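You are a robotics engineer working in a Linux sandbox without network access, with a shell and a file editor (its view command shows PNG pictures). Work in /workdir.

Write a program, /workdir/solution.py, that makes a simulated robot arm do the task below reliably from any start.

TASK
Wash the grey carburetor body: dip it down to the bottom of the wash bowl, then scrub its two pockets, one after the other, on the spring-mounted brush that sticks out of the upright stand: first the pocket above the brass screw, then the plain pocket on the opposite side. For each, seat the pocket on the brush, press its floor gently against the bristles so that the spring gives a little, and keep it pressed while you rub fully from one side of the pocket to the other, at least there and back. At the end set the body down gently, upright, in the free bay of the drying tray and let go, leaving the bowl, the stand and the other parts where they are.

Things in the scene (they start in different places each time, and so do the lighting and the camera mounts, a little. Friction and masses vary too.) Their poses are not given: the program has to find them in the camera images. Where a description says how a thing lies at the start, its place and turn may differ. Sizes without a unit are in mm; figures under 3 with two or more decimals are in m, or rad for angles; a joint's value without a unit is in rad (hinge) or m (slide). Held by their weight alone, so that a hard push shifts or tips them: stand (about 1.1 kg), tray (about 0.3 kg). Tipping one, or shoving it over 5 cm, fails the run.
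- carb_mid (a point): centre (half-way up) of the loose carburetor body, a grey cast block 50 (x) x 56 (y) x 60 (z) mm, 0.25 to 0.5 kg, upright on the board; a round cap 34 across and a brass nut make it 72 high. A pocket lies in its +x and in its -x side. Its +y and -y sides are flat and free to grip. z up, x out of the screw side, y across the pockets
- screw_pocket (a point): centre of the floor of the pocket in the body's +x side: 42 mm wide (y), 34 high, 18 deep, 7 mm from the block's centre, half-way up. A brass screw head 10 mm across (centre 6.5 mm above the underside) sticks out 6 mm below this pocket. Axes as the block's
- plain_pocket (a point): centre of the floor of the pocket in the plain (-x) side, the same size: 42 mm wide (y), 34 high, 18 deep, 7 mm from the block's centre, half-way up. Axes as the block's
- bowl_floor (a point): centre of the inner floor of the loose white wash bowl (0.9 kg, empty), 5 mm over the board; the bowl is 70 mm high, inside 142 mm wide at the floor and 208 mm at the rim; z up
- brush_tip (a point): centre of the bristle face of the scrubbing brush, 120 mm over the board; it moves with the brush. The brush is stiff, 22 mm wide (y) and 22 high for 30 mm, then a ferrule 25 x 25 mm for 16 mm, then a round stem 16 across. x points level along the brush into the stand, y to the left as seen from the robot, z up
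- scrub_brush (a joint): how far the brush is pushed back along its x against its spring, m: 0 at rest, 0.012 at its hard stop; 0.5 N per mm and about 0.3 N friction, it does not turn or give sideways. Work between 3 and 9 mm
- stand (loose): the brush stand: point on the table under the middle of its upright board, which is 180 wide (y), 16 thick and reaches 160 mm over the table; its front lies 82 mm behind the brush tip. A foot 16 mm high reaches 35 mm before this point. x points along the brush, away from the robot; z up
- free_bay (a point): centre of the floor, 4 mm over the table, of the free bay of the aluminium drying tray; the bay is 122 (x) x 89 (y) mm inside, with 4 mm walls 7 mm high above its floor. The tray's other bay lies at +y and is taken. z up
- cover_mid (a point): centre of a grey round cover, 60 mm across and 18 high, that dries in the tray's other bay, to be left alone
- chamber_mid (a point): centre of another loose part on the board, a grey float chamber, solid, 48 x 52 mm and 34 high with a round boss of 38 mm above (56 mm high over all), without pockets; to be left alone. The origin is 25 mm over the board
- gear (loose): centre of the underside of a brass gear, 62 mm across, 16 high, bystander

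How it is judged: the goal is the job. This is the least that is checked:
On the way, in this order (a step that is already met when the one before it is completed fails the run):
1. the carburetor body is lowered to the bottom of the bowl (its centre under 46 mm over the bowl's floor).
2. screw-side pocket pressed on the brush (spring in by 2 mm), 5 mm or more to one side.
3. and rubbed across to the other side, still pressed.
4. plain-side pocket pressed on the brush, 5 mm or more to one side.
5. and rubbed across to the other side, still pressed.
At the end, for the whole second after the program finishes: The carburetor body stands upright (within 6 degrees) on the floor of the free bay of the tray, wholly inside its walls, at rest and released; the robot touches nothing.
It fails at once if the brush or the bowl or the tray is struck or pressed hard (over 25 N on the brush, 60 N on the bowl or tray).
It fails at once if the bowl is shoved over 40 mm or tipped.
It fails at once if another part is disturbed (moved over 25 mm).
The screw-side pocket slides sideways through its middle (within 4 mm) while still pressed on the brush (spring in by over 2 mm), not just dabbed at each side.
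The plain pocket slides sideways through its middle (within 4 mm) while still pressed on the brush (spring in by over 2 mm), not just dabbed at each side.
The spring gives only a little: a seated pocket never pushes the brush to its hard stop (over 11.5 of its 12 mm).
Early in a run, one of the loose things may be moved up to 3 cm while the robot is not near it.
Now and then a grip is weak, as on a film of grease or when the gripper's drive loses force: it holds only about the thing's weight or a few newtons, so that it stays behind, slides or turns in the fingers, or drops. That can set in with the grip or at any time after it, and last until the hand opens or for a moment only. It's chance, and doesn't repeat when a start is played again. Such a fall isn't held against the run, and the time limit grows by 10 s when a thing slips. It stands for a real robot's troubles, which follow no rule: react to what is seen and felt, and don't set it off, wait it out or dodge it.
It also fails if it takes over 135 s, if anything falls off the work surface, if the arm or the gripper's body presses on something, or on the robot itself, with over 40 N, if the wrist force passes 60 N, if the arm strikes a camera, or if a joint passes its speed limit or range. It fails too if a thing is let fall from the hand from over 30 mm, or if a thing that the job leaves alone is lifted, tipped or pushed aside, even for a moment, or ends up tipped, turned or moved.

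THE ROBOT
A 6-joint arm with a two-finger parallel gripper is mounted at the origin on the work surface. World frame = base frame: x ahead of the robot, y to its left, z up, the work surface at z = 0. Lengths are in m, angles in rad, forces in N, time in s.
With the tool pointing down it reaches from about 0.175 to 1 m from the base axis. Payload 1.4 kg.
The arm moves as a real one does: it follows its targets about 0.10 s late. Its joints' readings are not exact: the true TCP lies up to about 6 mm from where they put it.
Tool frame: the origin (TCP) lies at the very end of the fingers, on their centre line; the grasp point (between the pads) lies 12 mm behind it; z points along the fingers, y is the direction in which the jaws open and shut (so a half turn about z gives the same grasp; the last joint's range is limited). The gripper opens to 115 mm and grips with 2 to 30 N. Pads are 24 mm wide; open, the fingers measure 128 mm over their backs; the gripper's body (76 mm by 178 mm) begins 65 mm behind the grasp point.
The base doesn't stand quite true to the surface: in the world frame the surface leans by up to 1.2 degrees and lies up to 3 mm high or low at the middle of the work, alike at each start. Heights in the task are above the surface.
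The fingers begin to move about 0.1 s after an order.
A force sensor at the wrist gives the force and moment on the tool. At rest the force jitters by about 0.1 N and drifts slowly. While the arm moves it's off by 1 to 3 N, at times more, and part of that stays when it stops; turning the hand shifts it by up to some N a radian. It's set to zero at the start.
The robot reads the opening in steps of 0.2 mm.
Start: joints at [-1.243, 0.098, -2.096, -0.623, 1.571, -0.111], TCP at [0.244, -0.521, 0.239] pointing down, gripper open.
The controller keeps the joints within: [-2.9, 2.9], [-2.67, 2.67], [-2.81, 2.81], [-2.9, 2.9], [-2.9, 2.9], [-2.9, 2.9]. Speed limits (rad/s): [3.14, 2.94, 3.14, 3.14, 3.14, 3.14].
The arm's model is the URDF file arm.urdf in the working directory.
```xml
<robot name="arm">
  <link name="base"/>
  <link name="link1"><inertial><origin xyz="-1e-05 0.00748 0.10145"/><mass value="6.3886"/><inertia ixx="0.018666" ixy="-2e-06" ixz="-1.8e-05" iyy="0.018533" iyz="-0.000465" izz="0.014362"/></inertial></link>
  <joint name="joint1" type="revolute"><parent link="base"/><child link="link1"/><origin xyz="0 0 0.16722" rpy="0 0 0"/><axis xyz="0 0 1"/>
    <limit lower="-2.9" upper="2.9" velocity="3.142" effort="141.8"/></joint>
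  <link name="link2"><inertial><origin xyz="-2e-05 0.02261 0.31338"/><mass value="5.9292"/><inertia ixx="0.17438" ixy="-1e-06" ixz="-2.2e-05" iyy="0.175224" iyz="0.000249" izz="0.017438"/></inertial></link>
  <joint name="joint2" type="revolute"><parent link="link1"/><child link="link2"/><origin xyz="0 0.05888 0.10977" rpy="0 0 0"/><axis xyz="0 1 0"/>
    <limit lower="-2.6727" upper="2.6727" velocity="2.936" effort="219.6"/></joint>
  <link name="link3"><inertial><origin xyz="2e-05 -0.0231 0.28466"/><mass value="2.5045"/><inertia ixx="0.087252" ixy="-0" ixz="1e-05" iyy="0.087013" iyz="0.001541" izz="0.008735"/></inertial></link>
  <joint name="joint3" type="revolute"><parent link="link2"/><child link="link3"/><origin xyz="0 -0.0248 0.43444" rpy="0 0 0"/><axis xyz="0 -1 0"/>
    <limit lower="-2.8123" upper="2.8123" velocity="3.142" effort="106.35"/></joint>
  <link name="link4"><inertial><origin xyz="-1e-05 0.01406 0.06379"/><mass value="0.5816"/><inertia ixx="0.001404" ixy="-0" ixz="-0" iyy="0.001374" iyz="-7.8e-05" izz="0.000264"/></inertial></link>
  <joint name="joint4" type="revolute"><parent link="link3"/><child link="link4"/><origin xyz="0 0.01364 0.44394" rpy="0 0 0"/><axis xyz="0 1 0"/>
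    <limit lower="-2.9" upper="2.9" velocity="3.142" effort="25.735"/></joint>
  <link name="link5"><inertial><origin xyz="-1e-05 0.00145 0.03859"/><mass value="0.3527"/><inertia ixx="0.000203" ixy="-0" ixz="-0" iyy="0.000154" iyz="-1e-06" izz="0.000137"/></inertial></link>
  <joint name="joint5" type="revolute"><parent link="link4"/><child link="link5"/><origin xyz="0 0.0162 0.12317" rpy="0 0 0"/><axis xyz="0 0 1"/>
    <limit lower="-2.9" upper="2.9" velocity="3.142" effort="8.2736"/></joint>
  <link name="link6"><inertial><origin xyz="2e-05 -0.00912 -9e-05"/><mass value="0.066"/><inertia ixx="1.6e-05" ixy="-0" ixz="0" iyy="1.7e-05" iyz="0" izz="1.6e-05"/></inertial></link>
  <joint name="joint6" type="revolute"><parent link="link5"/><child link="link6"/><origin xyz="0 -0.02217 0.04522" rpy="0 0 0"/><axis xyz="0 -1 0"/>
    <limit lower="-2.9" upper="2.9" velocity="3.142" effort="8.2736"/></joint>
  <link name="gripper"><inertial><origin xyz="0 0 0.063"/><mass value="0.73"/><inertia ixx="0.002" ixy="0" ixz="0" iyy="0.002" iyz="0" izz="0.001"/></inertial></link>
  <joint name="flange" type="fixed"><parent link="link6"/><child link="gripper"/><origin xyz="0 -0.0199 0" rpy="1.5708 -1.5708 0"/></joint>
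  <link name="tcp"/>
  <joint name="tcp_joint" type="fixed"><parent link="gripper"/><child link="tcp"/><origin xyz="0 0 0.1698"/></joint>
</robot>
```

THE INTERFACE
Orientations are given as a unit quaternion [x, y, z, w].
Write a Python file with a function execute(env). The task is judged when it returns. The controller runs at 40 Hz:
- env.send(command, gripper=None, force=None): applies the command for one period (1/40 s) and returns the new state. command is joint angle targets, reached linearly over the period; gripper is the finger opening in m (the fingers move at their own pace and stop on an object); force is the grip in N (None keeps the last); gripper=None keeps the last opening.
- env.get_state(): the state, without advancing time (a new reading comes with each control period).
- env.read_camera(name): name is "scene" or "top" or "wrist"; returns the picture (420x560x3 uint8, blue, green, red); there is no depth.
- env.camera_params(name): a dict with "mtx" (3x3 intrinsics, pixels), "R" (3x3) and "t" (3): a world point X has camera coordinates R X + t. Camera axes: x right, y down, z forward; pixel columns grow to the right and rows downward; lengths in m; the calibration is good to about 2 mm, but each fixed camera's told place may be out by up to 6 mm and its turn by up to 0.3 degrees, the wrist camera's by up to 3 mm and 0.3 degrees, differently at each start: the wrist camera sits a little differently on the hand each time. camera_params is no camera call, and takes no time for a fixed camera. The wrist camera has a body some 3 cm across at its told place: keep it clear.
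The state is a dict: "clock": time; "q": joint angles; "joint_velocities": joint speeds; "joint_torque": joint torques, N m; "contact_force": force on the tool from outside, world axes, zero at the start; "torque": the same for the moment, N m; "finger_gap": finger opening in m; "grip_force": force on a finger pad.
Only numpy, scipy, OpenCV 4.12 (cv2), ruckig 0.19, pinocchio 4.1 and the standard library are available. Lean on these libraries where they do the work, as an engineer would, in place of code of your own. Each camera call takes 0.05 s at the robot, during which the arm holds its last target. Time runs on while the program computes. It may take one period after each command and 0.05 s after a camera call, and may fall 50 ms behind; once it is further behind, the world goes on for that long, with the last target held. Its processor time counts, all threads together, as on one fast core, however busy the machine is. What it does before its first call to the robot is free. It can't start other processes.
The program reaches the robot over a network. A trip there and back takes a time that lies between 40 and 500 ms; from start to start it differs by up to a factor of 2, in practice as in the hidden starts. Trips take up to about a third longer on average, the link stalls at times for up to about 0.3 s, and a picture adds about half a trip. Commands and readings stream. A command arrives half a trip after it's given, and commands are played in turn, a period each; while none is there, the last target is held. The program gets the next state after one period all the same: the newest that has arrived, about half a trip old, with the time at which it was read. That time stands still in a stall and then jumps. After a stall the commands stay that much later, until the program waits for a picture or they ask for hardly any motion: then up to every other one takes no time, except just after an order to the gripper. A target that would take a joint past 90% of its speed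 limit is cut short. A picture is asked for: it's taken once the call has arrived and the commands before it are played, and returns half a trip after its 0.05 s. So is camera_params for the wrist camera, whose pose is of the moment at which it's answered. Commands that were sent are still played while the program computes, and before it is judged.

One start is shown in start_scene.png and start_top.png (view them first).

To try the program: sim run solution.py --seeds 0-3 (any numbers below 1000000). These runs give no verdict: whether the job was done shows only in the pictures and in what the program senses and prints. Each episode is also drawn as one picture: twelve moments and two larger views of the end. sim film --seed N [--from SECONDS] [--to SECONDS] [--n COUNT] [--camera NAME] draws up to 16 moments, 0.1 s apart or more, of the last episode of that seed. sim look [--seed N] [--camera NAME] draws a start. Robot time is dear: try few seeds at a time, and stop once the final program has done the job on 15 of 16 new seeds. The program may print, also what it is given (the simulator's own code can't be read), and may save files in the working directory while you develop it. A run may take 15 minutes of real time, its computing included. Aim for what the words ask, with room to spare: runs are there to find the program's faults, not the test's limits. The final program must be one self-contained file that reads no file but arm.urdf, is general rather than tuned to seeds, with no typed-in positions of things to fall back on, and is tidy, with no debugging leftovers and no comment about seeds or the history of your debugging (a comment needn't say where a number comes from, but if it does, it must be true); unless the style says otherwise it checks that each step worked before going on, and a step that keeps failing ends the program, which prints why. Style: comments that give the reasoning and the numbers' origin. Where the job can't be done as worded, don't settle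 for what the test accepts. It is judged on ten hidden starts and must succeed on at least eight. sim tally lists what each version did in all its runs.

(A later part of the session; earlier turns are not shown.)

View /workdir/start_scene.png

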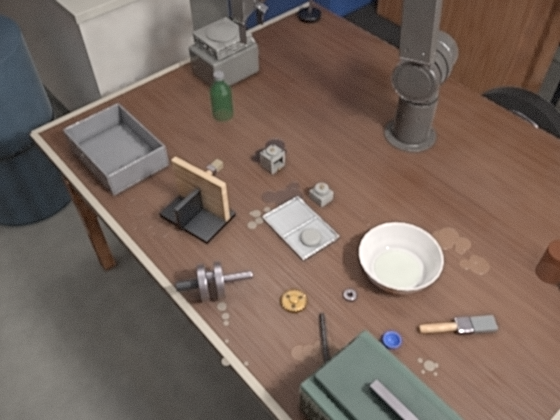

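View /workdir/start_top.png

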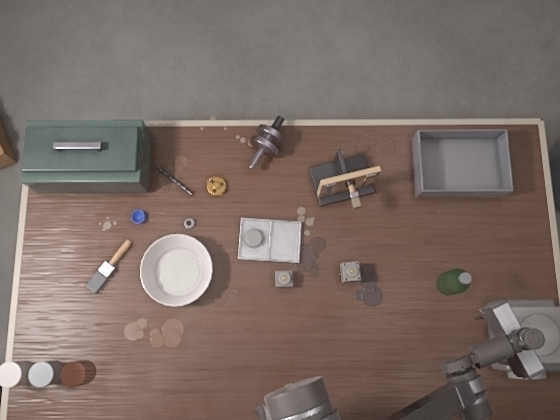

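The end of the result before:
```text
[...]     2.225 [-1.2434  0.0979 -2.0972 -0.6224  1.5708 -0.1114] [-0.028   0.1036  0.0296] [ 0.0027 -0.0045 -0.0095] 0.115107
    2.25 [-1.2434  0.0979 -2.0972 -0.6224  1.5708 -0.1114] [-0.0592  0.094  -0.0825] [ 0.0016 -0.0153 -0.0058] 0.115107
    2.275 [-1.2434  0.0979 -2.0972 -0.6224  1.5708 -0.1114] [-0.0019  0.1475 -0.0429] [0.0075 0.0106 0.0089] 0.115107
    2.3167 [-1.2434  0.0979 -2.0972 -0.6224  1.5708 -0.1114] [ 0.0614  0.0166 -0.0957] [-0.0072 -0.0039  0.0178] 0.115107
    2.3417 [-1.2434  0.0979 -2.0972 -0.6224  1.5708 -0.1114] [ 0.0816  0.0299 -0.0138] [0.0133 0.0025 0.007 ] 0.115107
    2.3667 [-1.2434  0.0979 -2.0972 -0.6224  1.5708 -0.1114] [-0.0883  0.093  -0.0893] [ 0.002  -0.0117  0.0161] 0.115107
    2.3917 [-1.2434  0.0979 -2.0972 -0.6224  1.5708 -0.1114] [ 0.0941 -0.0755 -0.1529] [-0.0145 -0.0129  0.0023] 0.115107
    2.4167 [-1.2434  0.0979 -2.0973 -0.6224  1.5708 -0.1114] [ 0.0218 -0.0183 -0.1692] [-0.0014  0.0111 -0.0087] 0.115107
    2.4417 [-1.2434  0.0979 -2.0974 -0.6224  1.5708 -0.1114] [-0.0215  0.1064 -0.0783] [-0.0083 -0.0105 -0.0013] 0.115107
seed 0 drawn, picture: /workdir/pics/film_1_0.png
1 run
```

```bash
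cd /workdir; cat > lib0.py <<'E'
import numpy as np, cv2, pinocchio as pin, pickle, time
np.set_printoptions(precision=4,suppress=True,linewidth=160)
m=pin.buildModelFromUrdf('arm.urdf');d=m.createData();F=m.getFrameId('tcp')
def fk(q):
    pin.framesForwardKinematics(m,d,np.array(q));return d.oMf[F].homogeneous.copy()
def pose(p,yaw):
    c,s=np.cos(yaw),np.sin(yaw);T=np.eye(4);T[:3,:3]=[[c,s,0],[s,-c,0],[0,0,-1]];T[:3,3]=p;return T
def ik(T,q):
    q=q.copy()
    for i in range(30):
        e=pin.log6(pin.SE3(np.linalg.inv(fk(q))@T)).vector
        if np.linalg.norm(e)<1e-6:break
        J=pin.computeFrameJacobian(m,d,q,F);q+=np.linalg.solve(J,e)
    return q
class A:
    def __init__(s,env):
        s.env=env;s.s=env.get_state();s.q=np.array(s.s['q']);T=fk(s.q);s.p=T[:3,3];s.yaw=np.arctan2(T[1,0],T[0,0]);s.log=[];s.pics=[]
    def send(s,**k):
        s.s=s.env.send(s.q,**k);s.log.append(dict(s.s,cmd=s.q.copy()))
    def wait(s,t,**k):
        for i in range(int(t*40)):s.send(**k);k={}
    def go(s,p,yaw,T):
        p=np.array(p,float);p0,y0=s.p,s.yaw;n=int(T*40)
        for i in range(1,n+1):
            u=i/n;u=u**3*(10-15*u+6*u*u);s.p=p0+(p-p0)*u;s.yaw=y0+(yaw-y0)*u;s.q=ik(pose(s.p,s.yaw),s.q);s.send()
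    def pic(s,n):
        im=s.env.read_camera(n);c=s.env.camera_params(n);st=s.env.get_state()
        s.pics.append(dict(n=n,im=im,c=c,q=np.array(st['q']),cmd=s.q.copy(),t=st['clock']));return s.pics[-1]
    def save(s,tag):
        import os
        k=0
        while os.path.exists(f'd/{tag}{k}.pk'):k+=1
        pickle.dump((s.pics,s.log),open(f'd/{tag}{k}.pk','wb'));print('saved',tag,k)
E
cat lib0.py > p1.py; cat >> p1.py <<'E'
def execute(env):
    a=A(env);a.pic('top');a.pic('scene');a.pic('wrist')
    for p,y,T in [((.35,-.2,.24),0,2),((.5,-.2,.22),0,1),((.40,-.07,.14),0,1.2),((.40,-.07,.14),-1.57,1.5),((.55,.03,.2),-1.57,1.2),((.42,.33,.22),0,1.8)]:
        a.go(p,y,T);a.wait(.4);r=a.pic('wrist')
        C=np.eye(4);C[:3,:3]=r['c']['R'].T;C[:3,3]=-r['c']['R'].T@r['c']['t']
        X=np.linalg.inv(fk(r['q']))@C
        print(r['t'],X[:3,3],X[:3,2],X[:3,0],r['q']-r['cmd'],a.s['contact_force'])
    a.save('s')
E
sim run p1.py --seeds 0-1
```

```text
seed 0: ran (19.95 s)
  peaks (forces smoothed over 0.04 s; joint_speed as a share of its limit): {'wrist_N': 1.38, 'joint_speed': 0.61}
  printed:
    5.1417 [ 0.0764  0.0014 -0.1492] [-0.285   0.0005  0.9585] [-0.0009  1.     -0.0008] [-0.0001  0.      0.     -0.      0.     -0.0001] [-3.356  -1.3711 -0.0613]
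    7.475 [ 0.0764  0.0014 -0.1492] [-0.285   0.0005  0.9585] [-0.0009  1.     -0.0009] [ 0.0002 -0.0002 -0.0004 -0.      0.     -0.    ] [-3.5462 -1.7503 -0.3042]
    10.025 [ 0.0764  0.0014 -0.1493] [-0.285   0.0006  0.9585] [-0.0009  1.     -0.0009] [-0.0003 -0.0001  0.0003  0.      0.      0.    ] [-4.0045 -1.4724 -0.2406]
    12.8167 [ 0.0764  0.0014 -0.1492] [-0.285   0.0006  0.9585] [-0.0009  1.     -0.0009] [ 0.     -0.0001  0.     -0.      0.      0.    ] [ 1.6707 -0.6801 -0.1983]
    15.35 [ 0.0764  0.0014 -0.1492] [-0.285   0.0006  0.9585] [-0.0009  1.     -0.0009] [-0.     -0.0001 -0.0002  0.     -0.0001  0.0001] [ 1.6242 -0.4014  0.0526]
    18.475 [ 0.0764  0.0014 -0.1492] [-0.285   0.0005  0.9585] [-0.0009  1.     -0.0008] [-0.0003 -0.     -0.      0.      0.     -0.    ] [-3.8807 -1.0701 -0.5008]
    saved s 1
seed 1: ran (18.78 s)
  peaks (forces smoothed over 0.04 s; joint_speed as a share of its limit): {'wrist_N': 0.98, 'joint_speed': 0.6}
  printed:
    4.75 [ 0.0764  0.0014 -0.1492] [-0.285   0.0005  0.9585] [-0.0009  1.     -0.0008] [-0.0001  0.0001  0.     -0.      0.     -0.    ] [0.9889 2.5105 0.0667]
    6.975 [ 0.0764  0.0014 -0.1492] [-0.285   0.0005  0.9585] [-0.0009  1.     -0.0008] [ 0.0001 -0.0001 -0.0003 -0.      0.     -0.    ] [ 0.9063  2.5419 -0.2907]
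    9.3417 [ 0.0764  0.0014 -0.1492] [-0.285   0.0005  0.9585] [-0.0009  1.     -0.0008] [-0.0003 -0.0001  0.0005 -0.      0.      0.    ] [ 0.7751  2.5932 -0.0308]
    11.9917 [ 0.0764  0.0014 -0.1492] [-0.285   0.0005  0.9585] [-0.0009  1.     -0.0008] [ 0.     -0.0001  0.     -0.      0.      0.    ] [-0.7961 -0.4348  0.0615]
    14.3333 [ 0.0764  0.0014 -0.1492] [-0.285   0.0006  0.9585] [-0.0009  1.     -0.0009] [ 0.     -0.0001 -0.0006  0.     -0.0001  0.0001] [-0.8316 -0.3931  0.0946]
    17.35 [ 0.0764  0.0014 -0.1492] [-0.285   0.0005  0.9585] [-0.0009  1.     -0.0008] [-0.0002 -0.     -0.      0.      0.     -0.0001] [ 0.7199  2.5389 -0.065 ]
    saved s 0
seed 0 drawn, picture: /workdir/pics/film_3_0.png
seed 1 drawn, picture: /workdir/pics/film_3_1.png
2 run
```

```bash
cd /workdir; cat > mont.py <<'E'
import cv2,numpy as np
def mont(I,cols,f='m.png',sc=1):
    I=[cv2.resize(i,None,fx=sc,fy=sc,interpolation=cv2.INTER_CUBIC) for i in I]
    while len(I)%cols:I.append(I[0]*0)
    cv2.imwrite(f,np.vstack([np.hstack(I[i:i+cols]) for i in range(0,len(I),cols)]))
E
python3 -c "
from mont import *;import pickle
for k in (0,1):
  P,L=pickle.load(open(f'd/s{k}.pk','rb'));mont([p['im'] for p in P[3:]],3,f'm{k}.png',1.2)
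"
```

View /workdir/m0.png

View /workdir/m1.png

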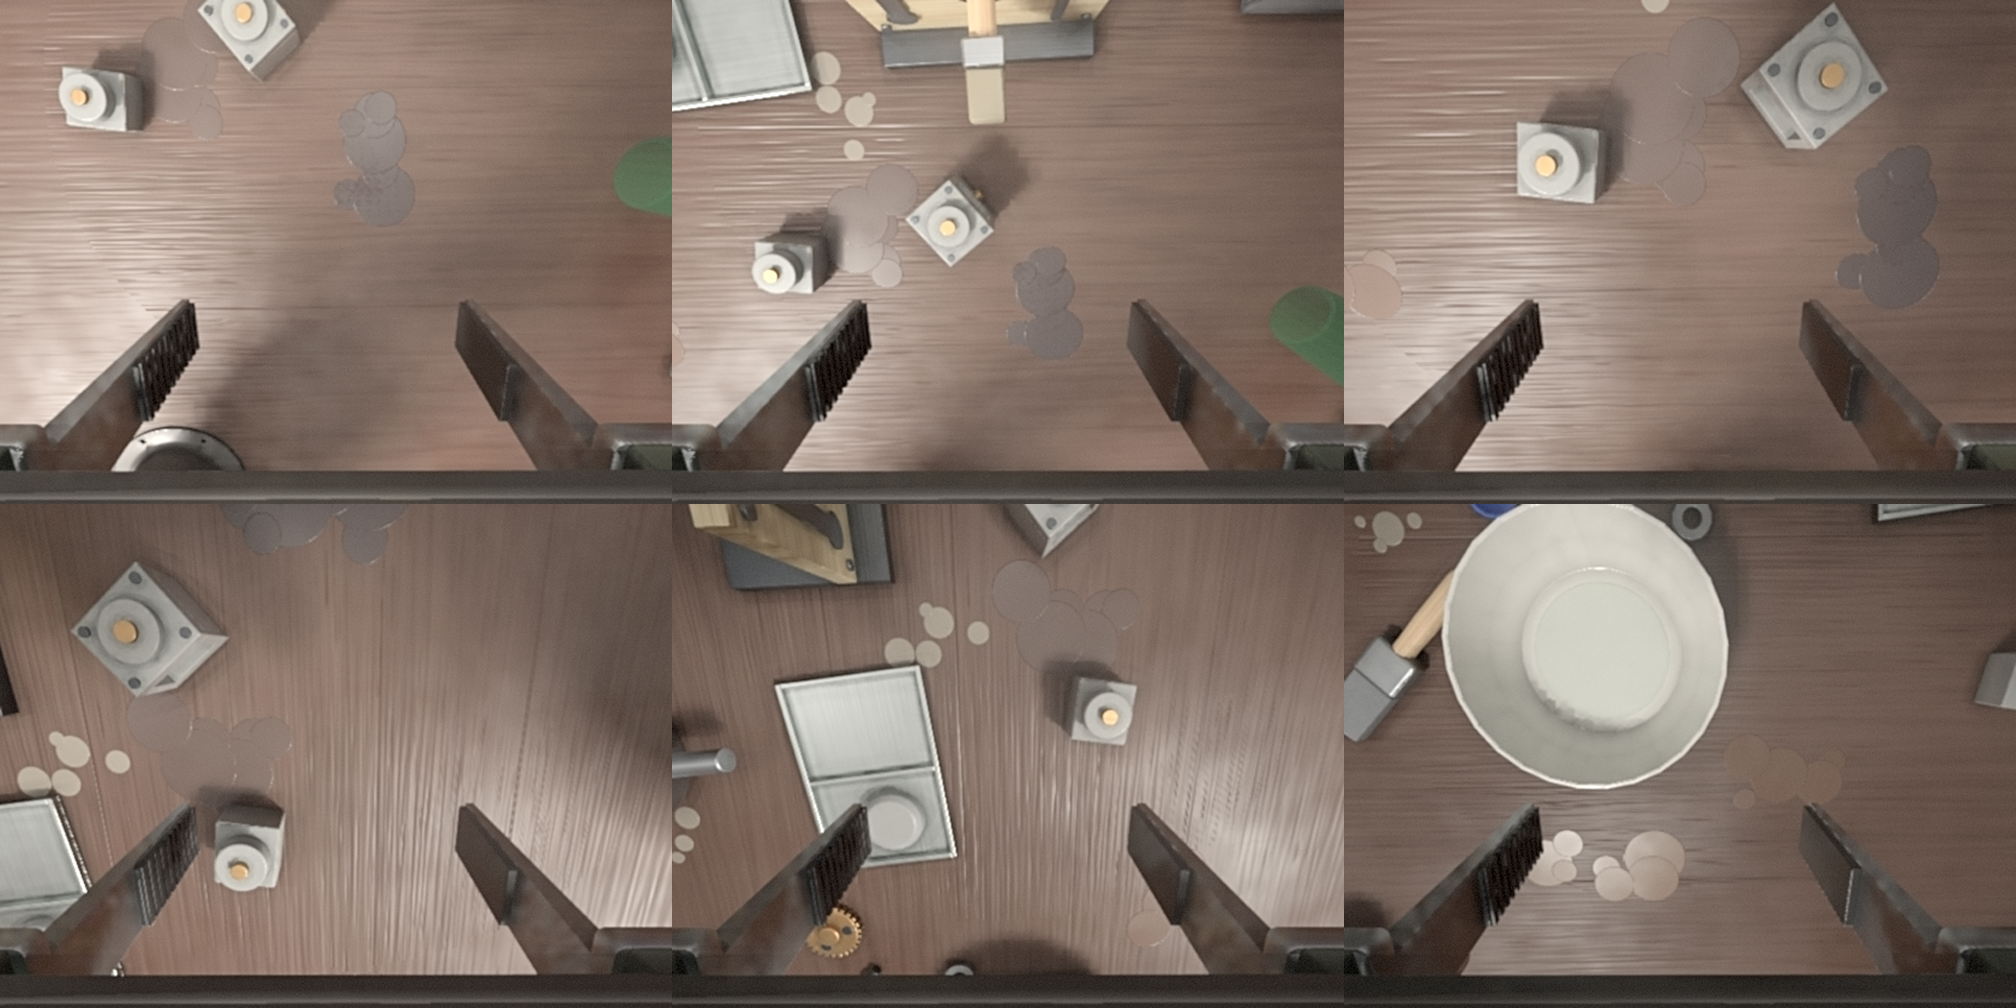

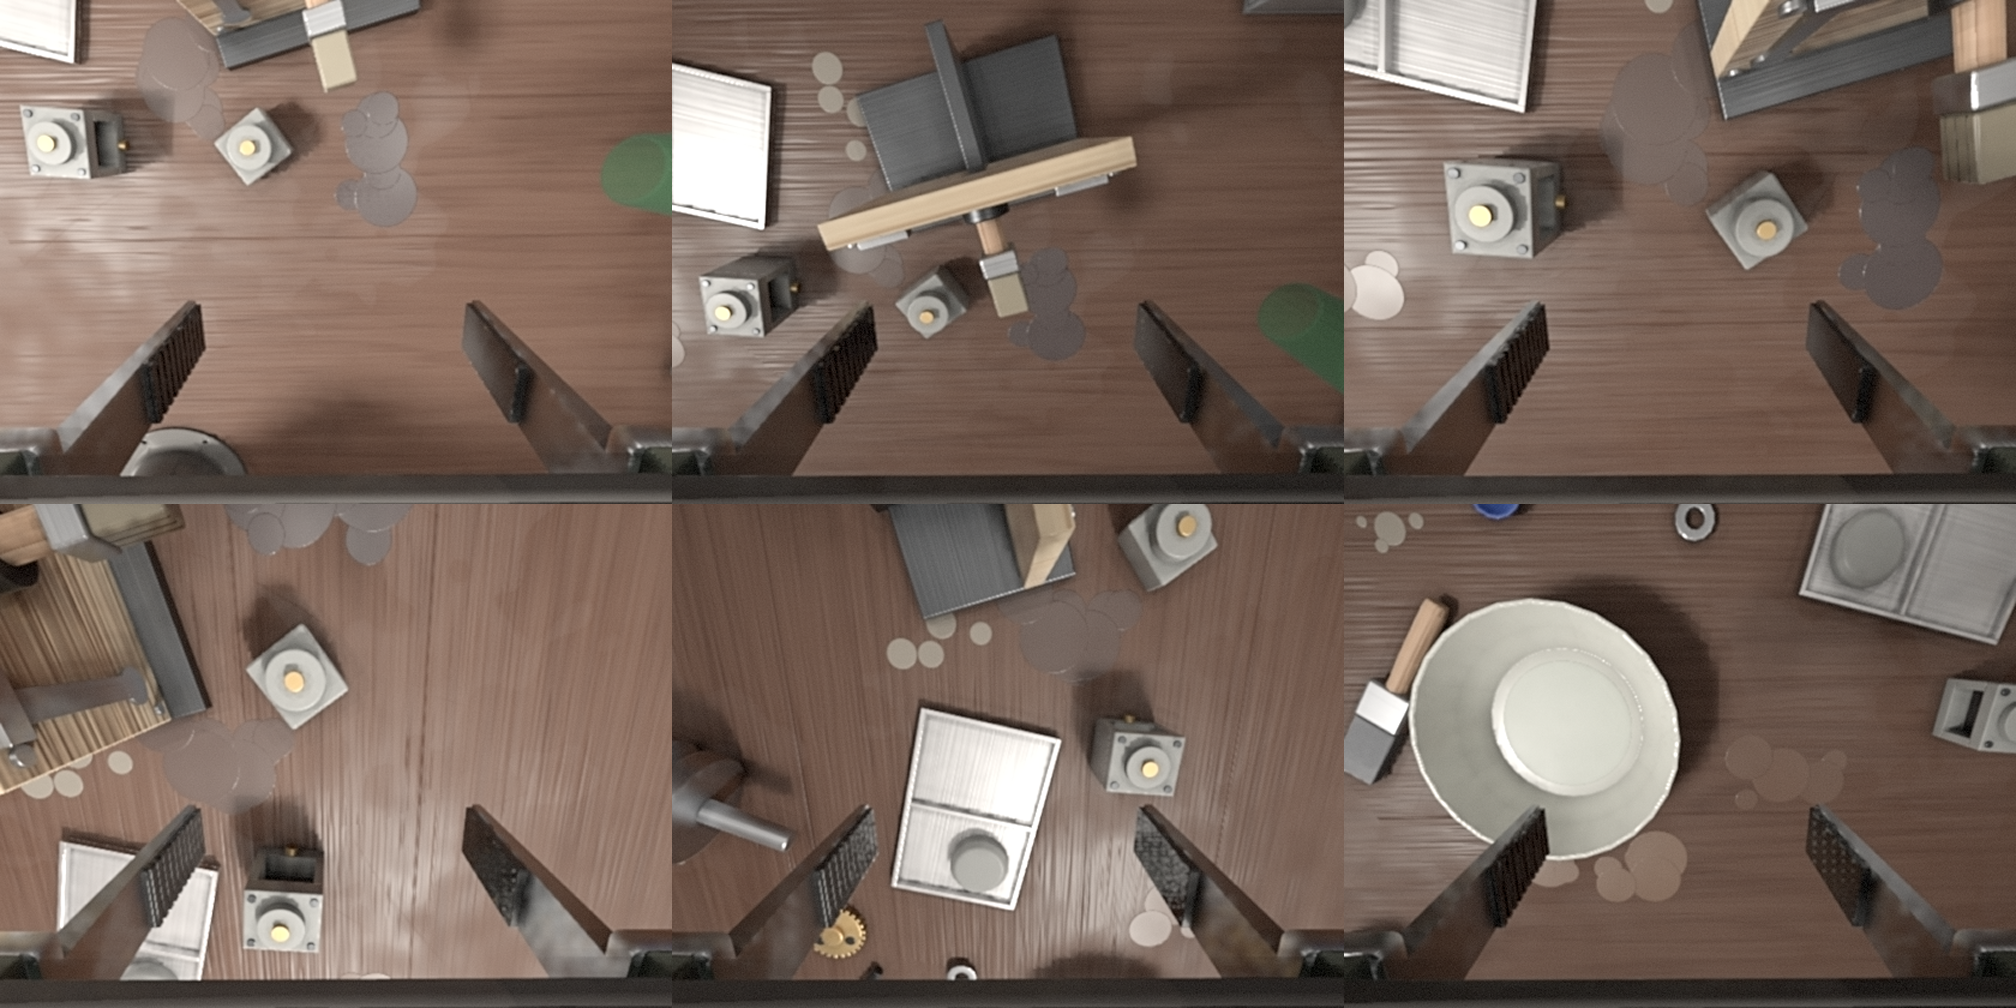

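```bash
cd /workdir; cat lib0.py > p2.py; cat >> p2.py <<'E'
def execute(env):
    a=A(env);a.pic('top');a.pic('scene')
    import hashlib
    pickle.dump(a.pics,open('d/f_%s.pk'%hashlib.md5(a.pics[0]['c']['t'].tobytes()).hexdigest()[:6],'wb'))
E
time sim run p2.py --seeds 0-23 | grep -c ran
cat > v1.py <<'E'
from mont import *;import pickle,glob
def rect(p,z,res=.002,x=(.25,.85),y=(-.45,.6)):
    c=p['c'];K,R,t=c['mtx'],c['R'],c['t']
    M=np.array([[0,-res,x[1]],[-res,0,y[1]],[0,0,z]]);H=R@M;H[:,2]+=t
    return cv2.warpPerspective(p['im'],K@H,(int((y[1]-y[0])/res),int((x[1]-x[0])/res)),flags=cv2.WARP_INVERSE_MAP|cv2.INTER_CUBIC)
if __name__=='__main__':
    fs=sorted(glob.glob('d/f_*.pk'))
    mont([rect(pickle.load(open(f,'rb'))[0],.06) for f in fs],4)
E
python3 v1.py
```

View /workdir/m.png

```text
24

real	0m47.475s
user	0m0.093s
sys	0m0.028s
```

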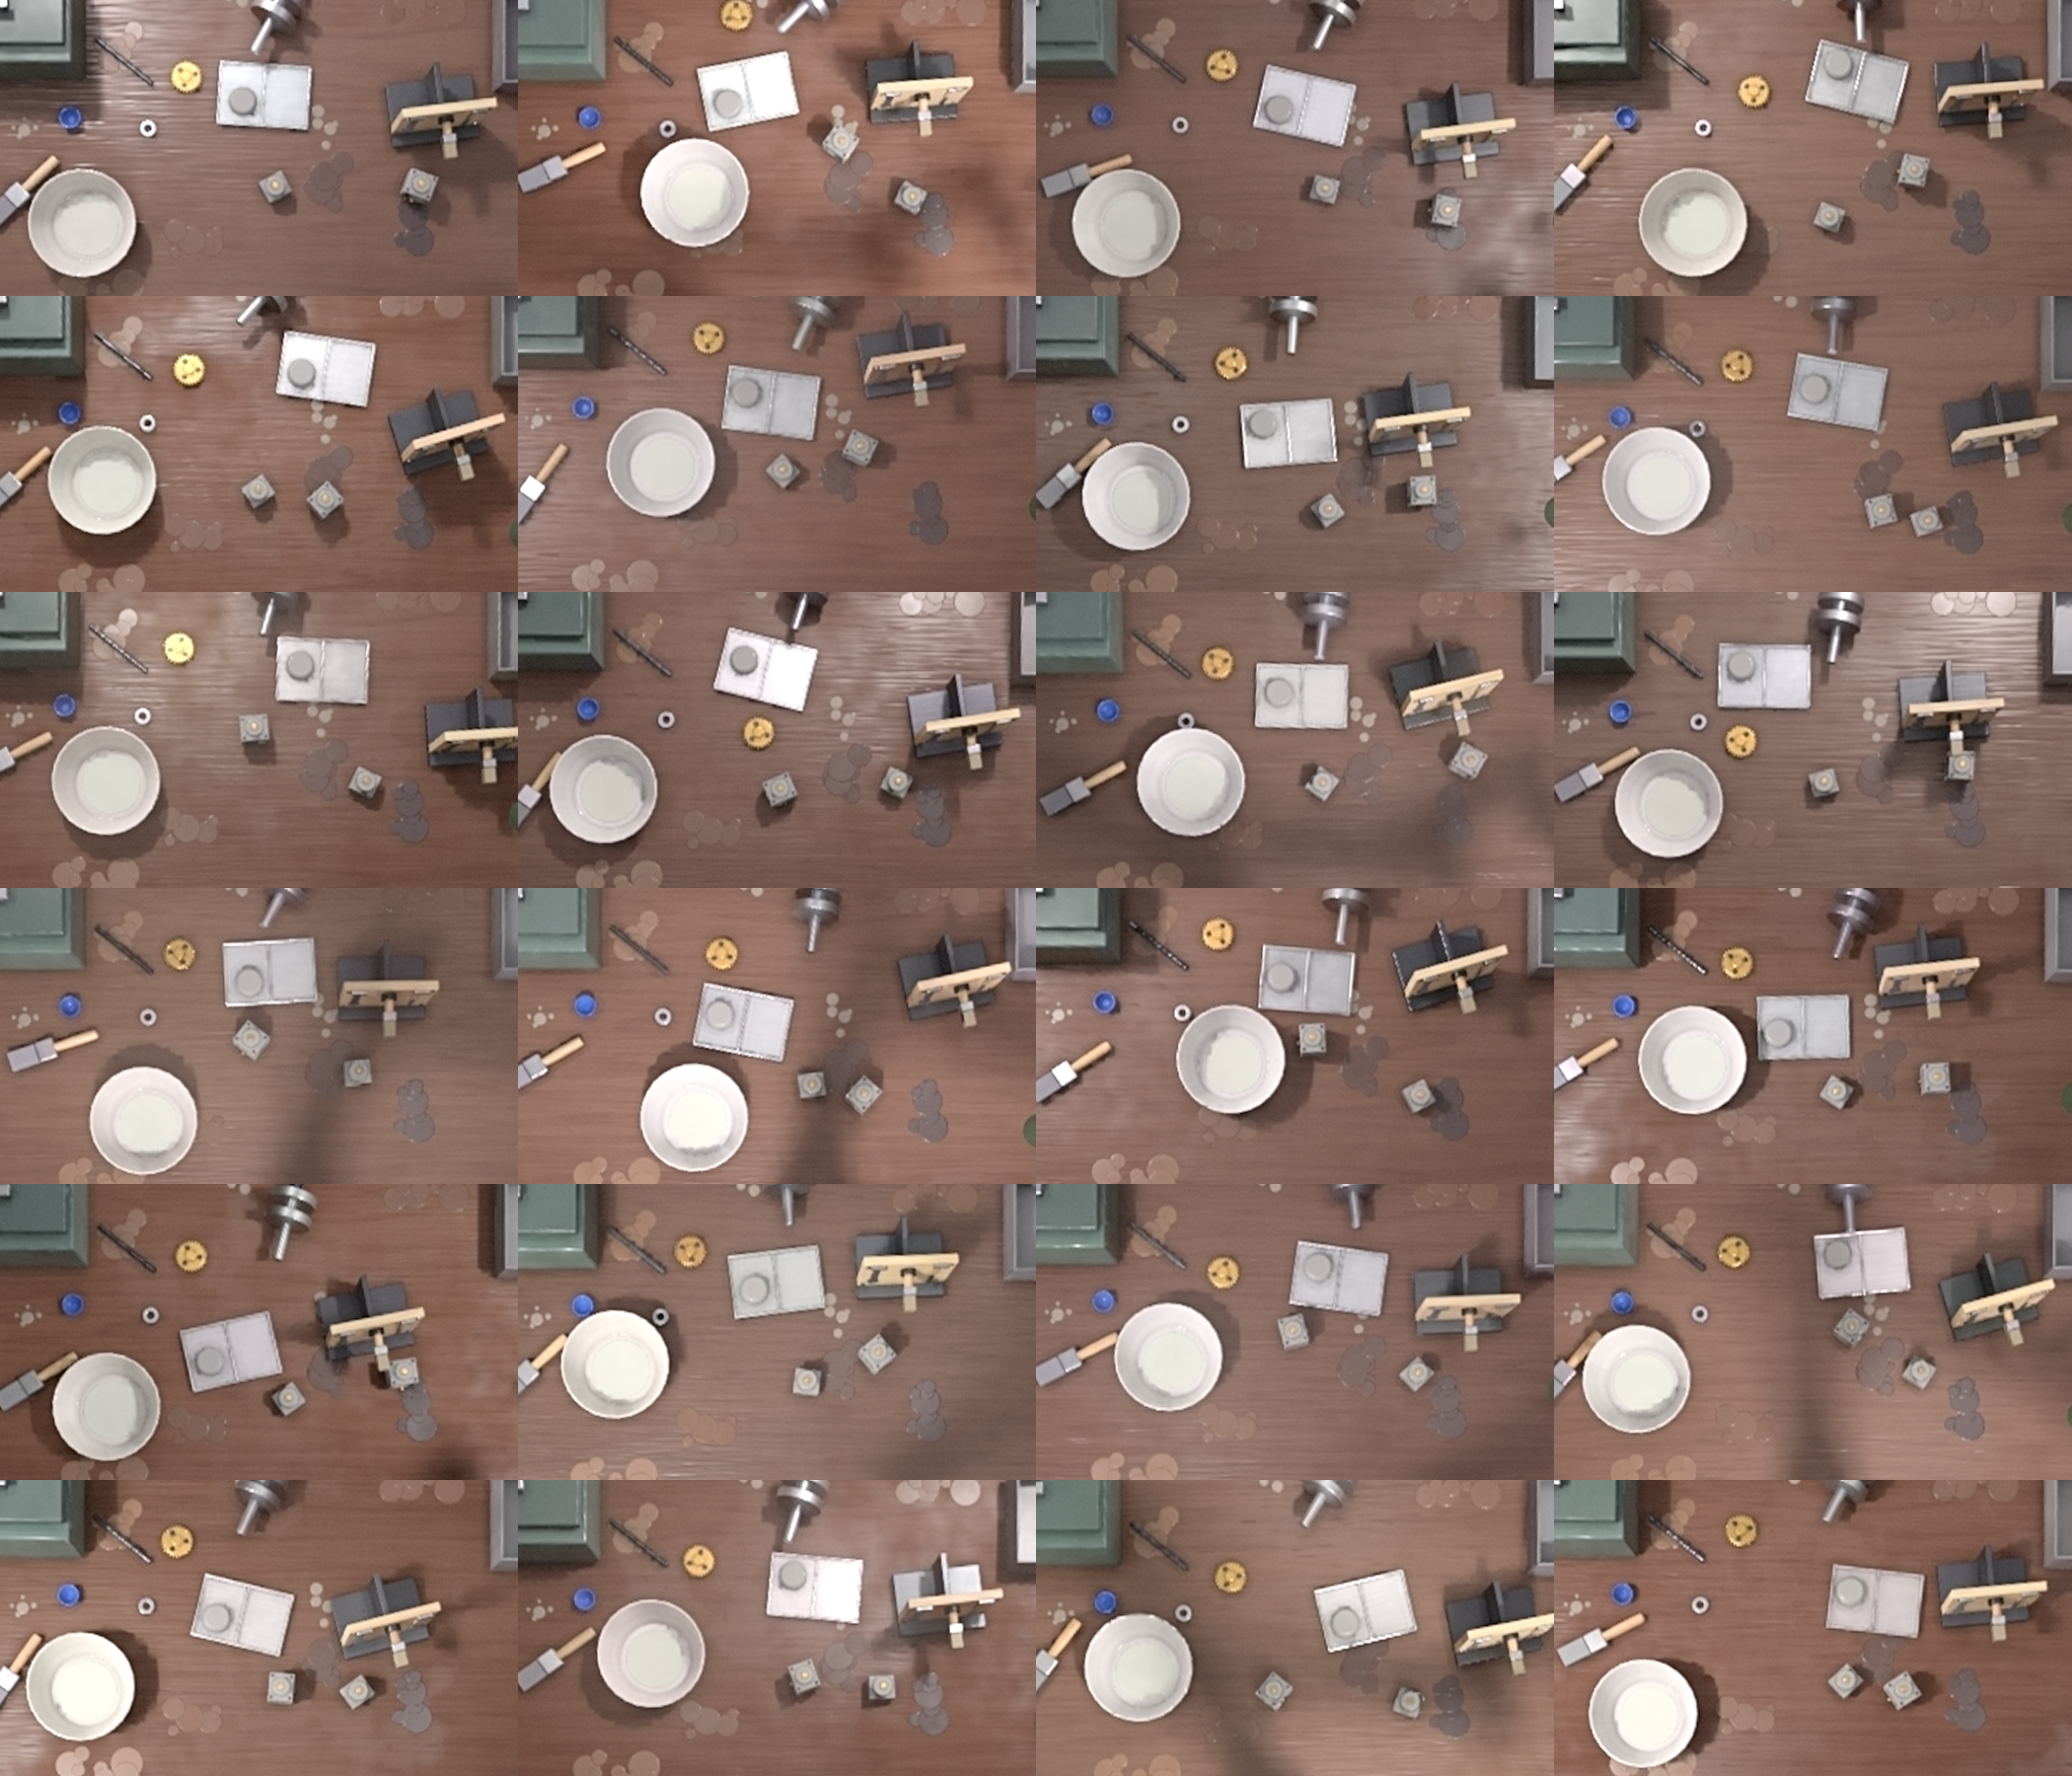

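```bash
cd /workdir; python3 -c "
from mont import *;import pickle
P0,L=pickle.load(open('d/s0.pk','rb'));P1,L=pickle.load(open('d/s1.pk','rb'))
def c(p,x,y):return p['im'][y:y+140,x:x+160]
mont([c(P0[5],310,0),c(P0[6],40,30),c(P1[5],50,100),c(P1[6],160,270),c(P1[4],200,140),c(P0[4],180,0),c(P0[7],70,120),c(P1[7],170,230),c(P1[5],400,20)],3,'m.png',4)
"
```

View /workdir/m.png

View /workdir/pics/film_3_0.png

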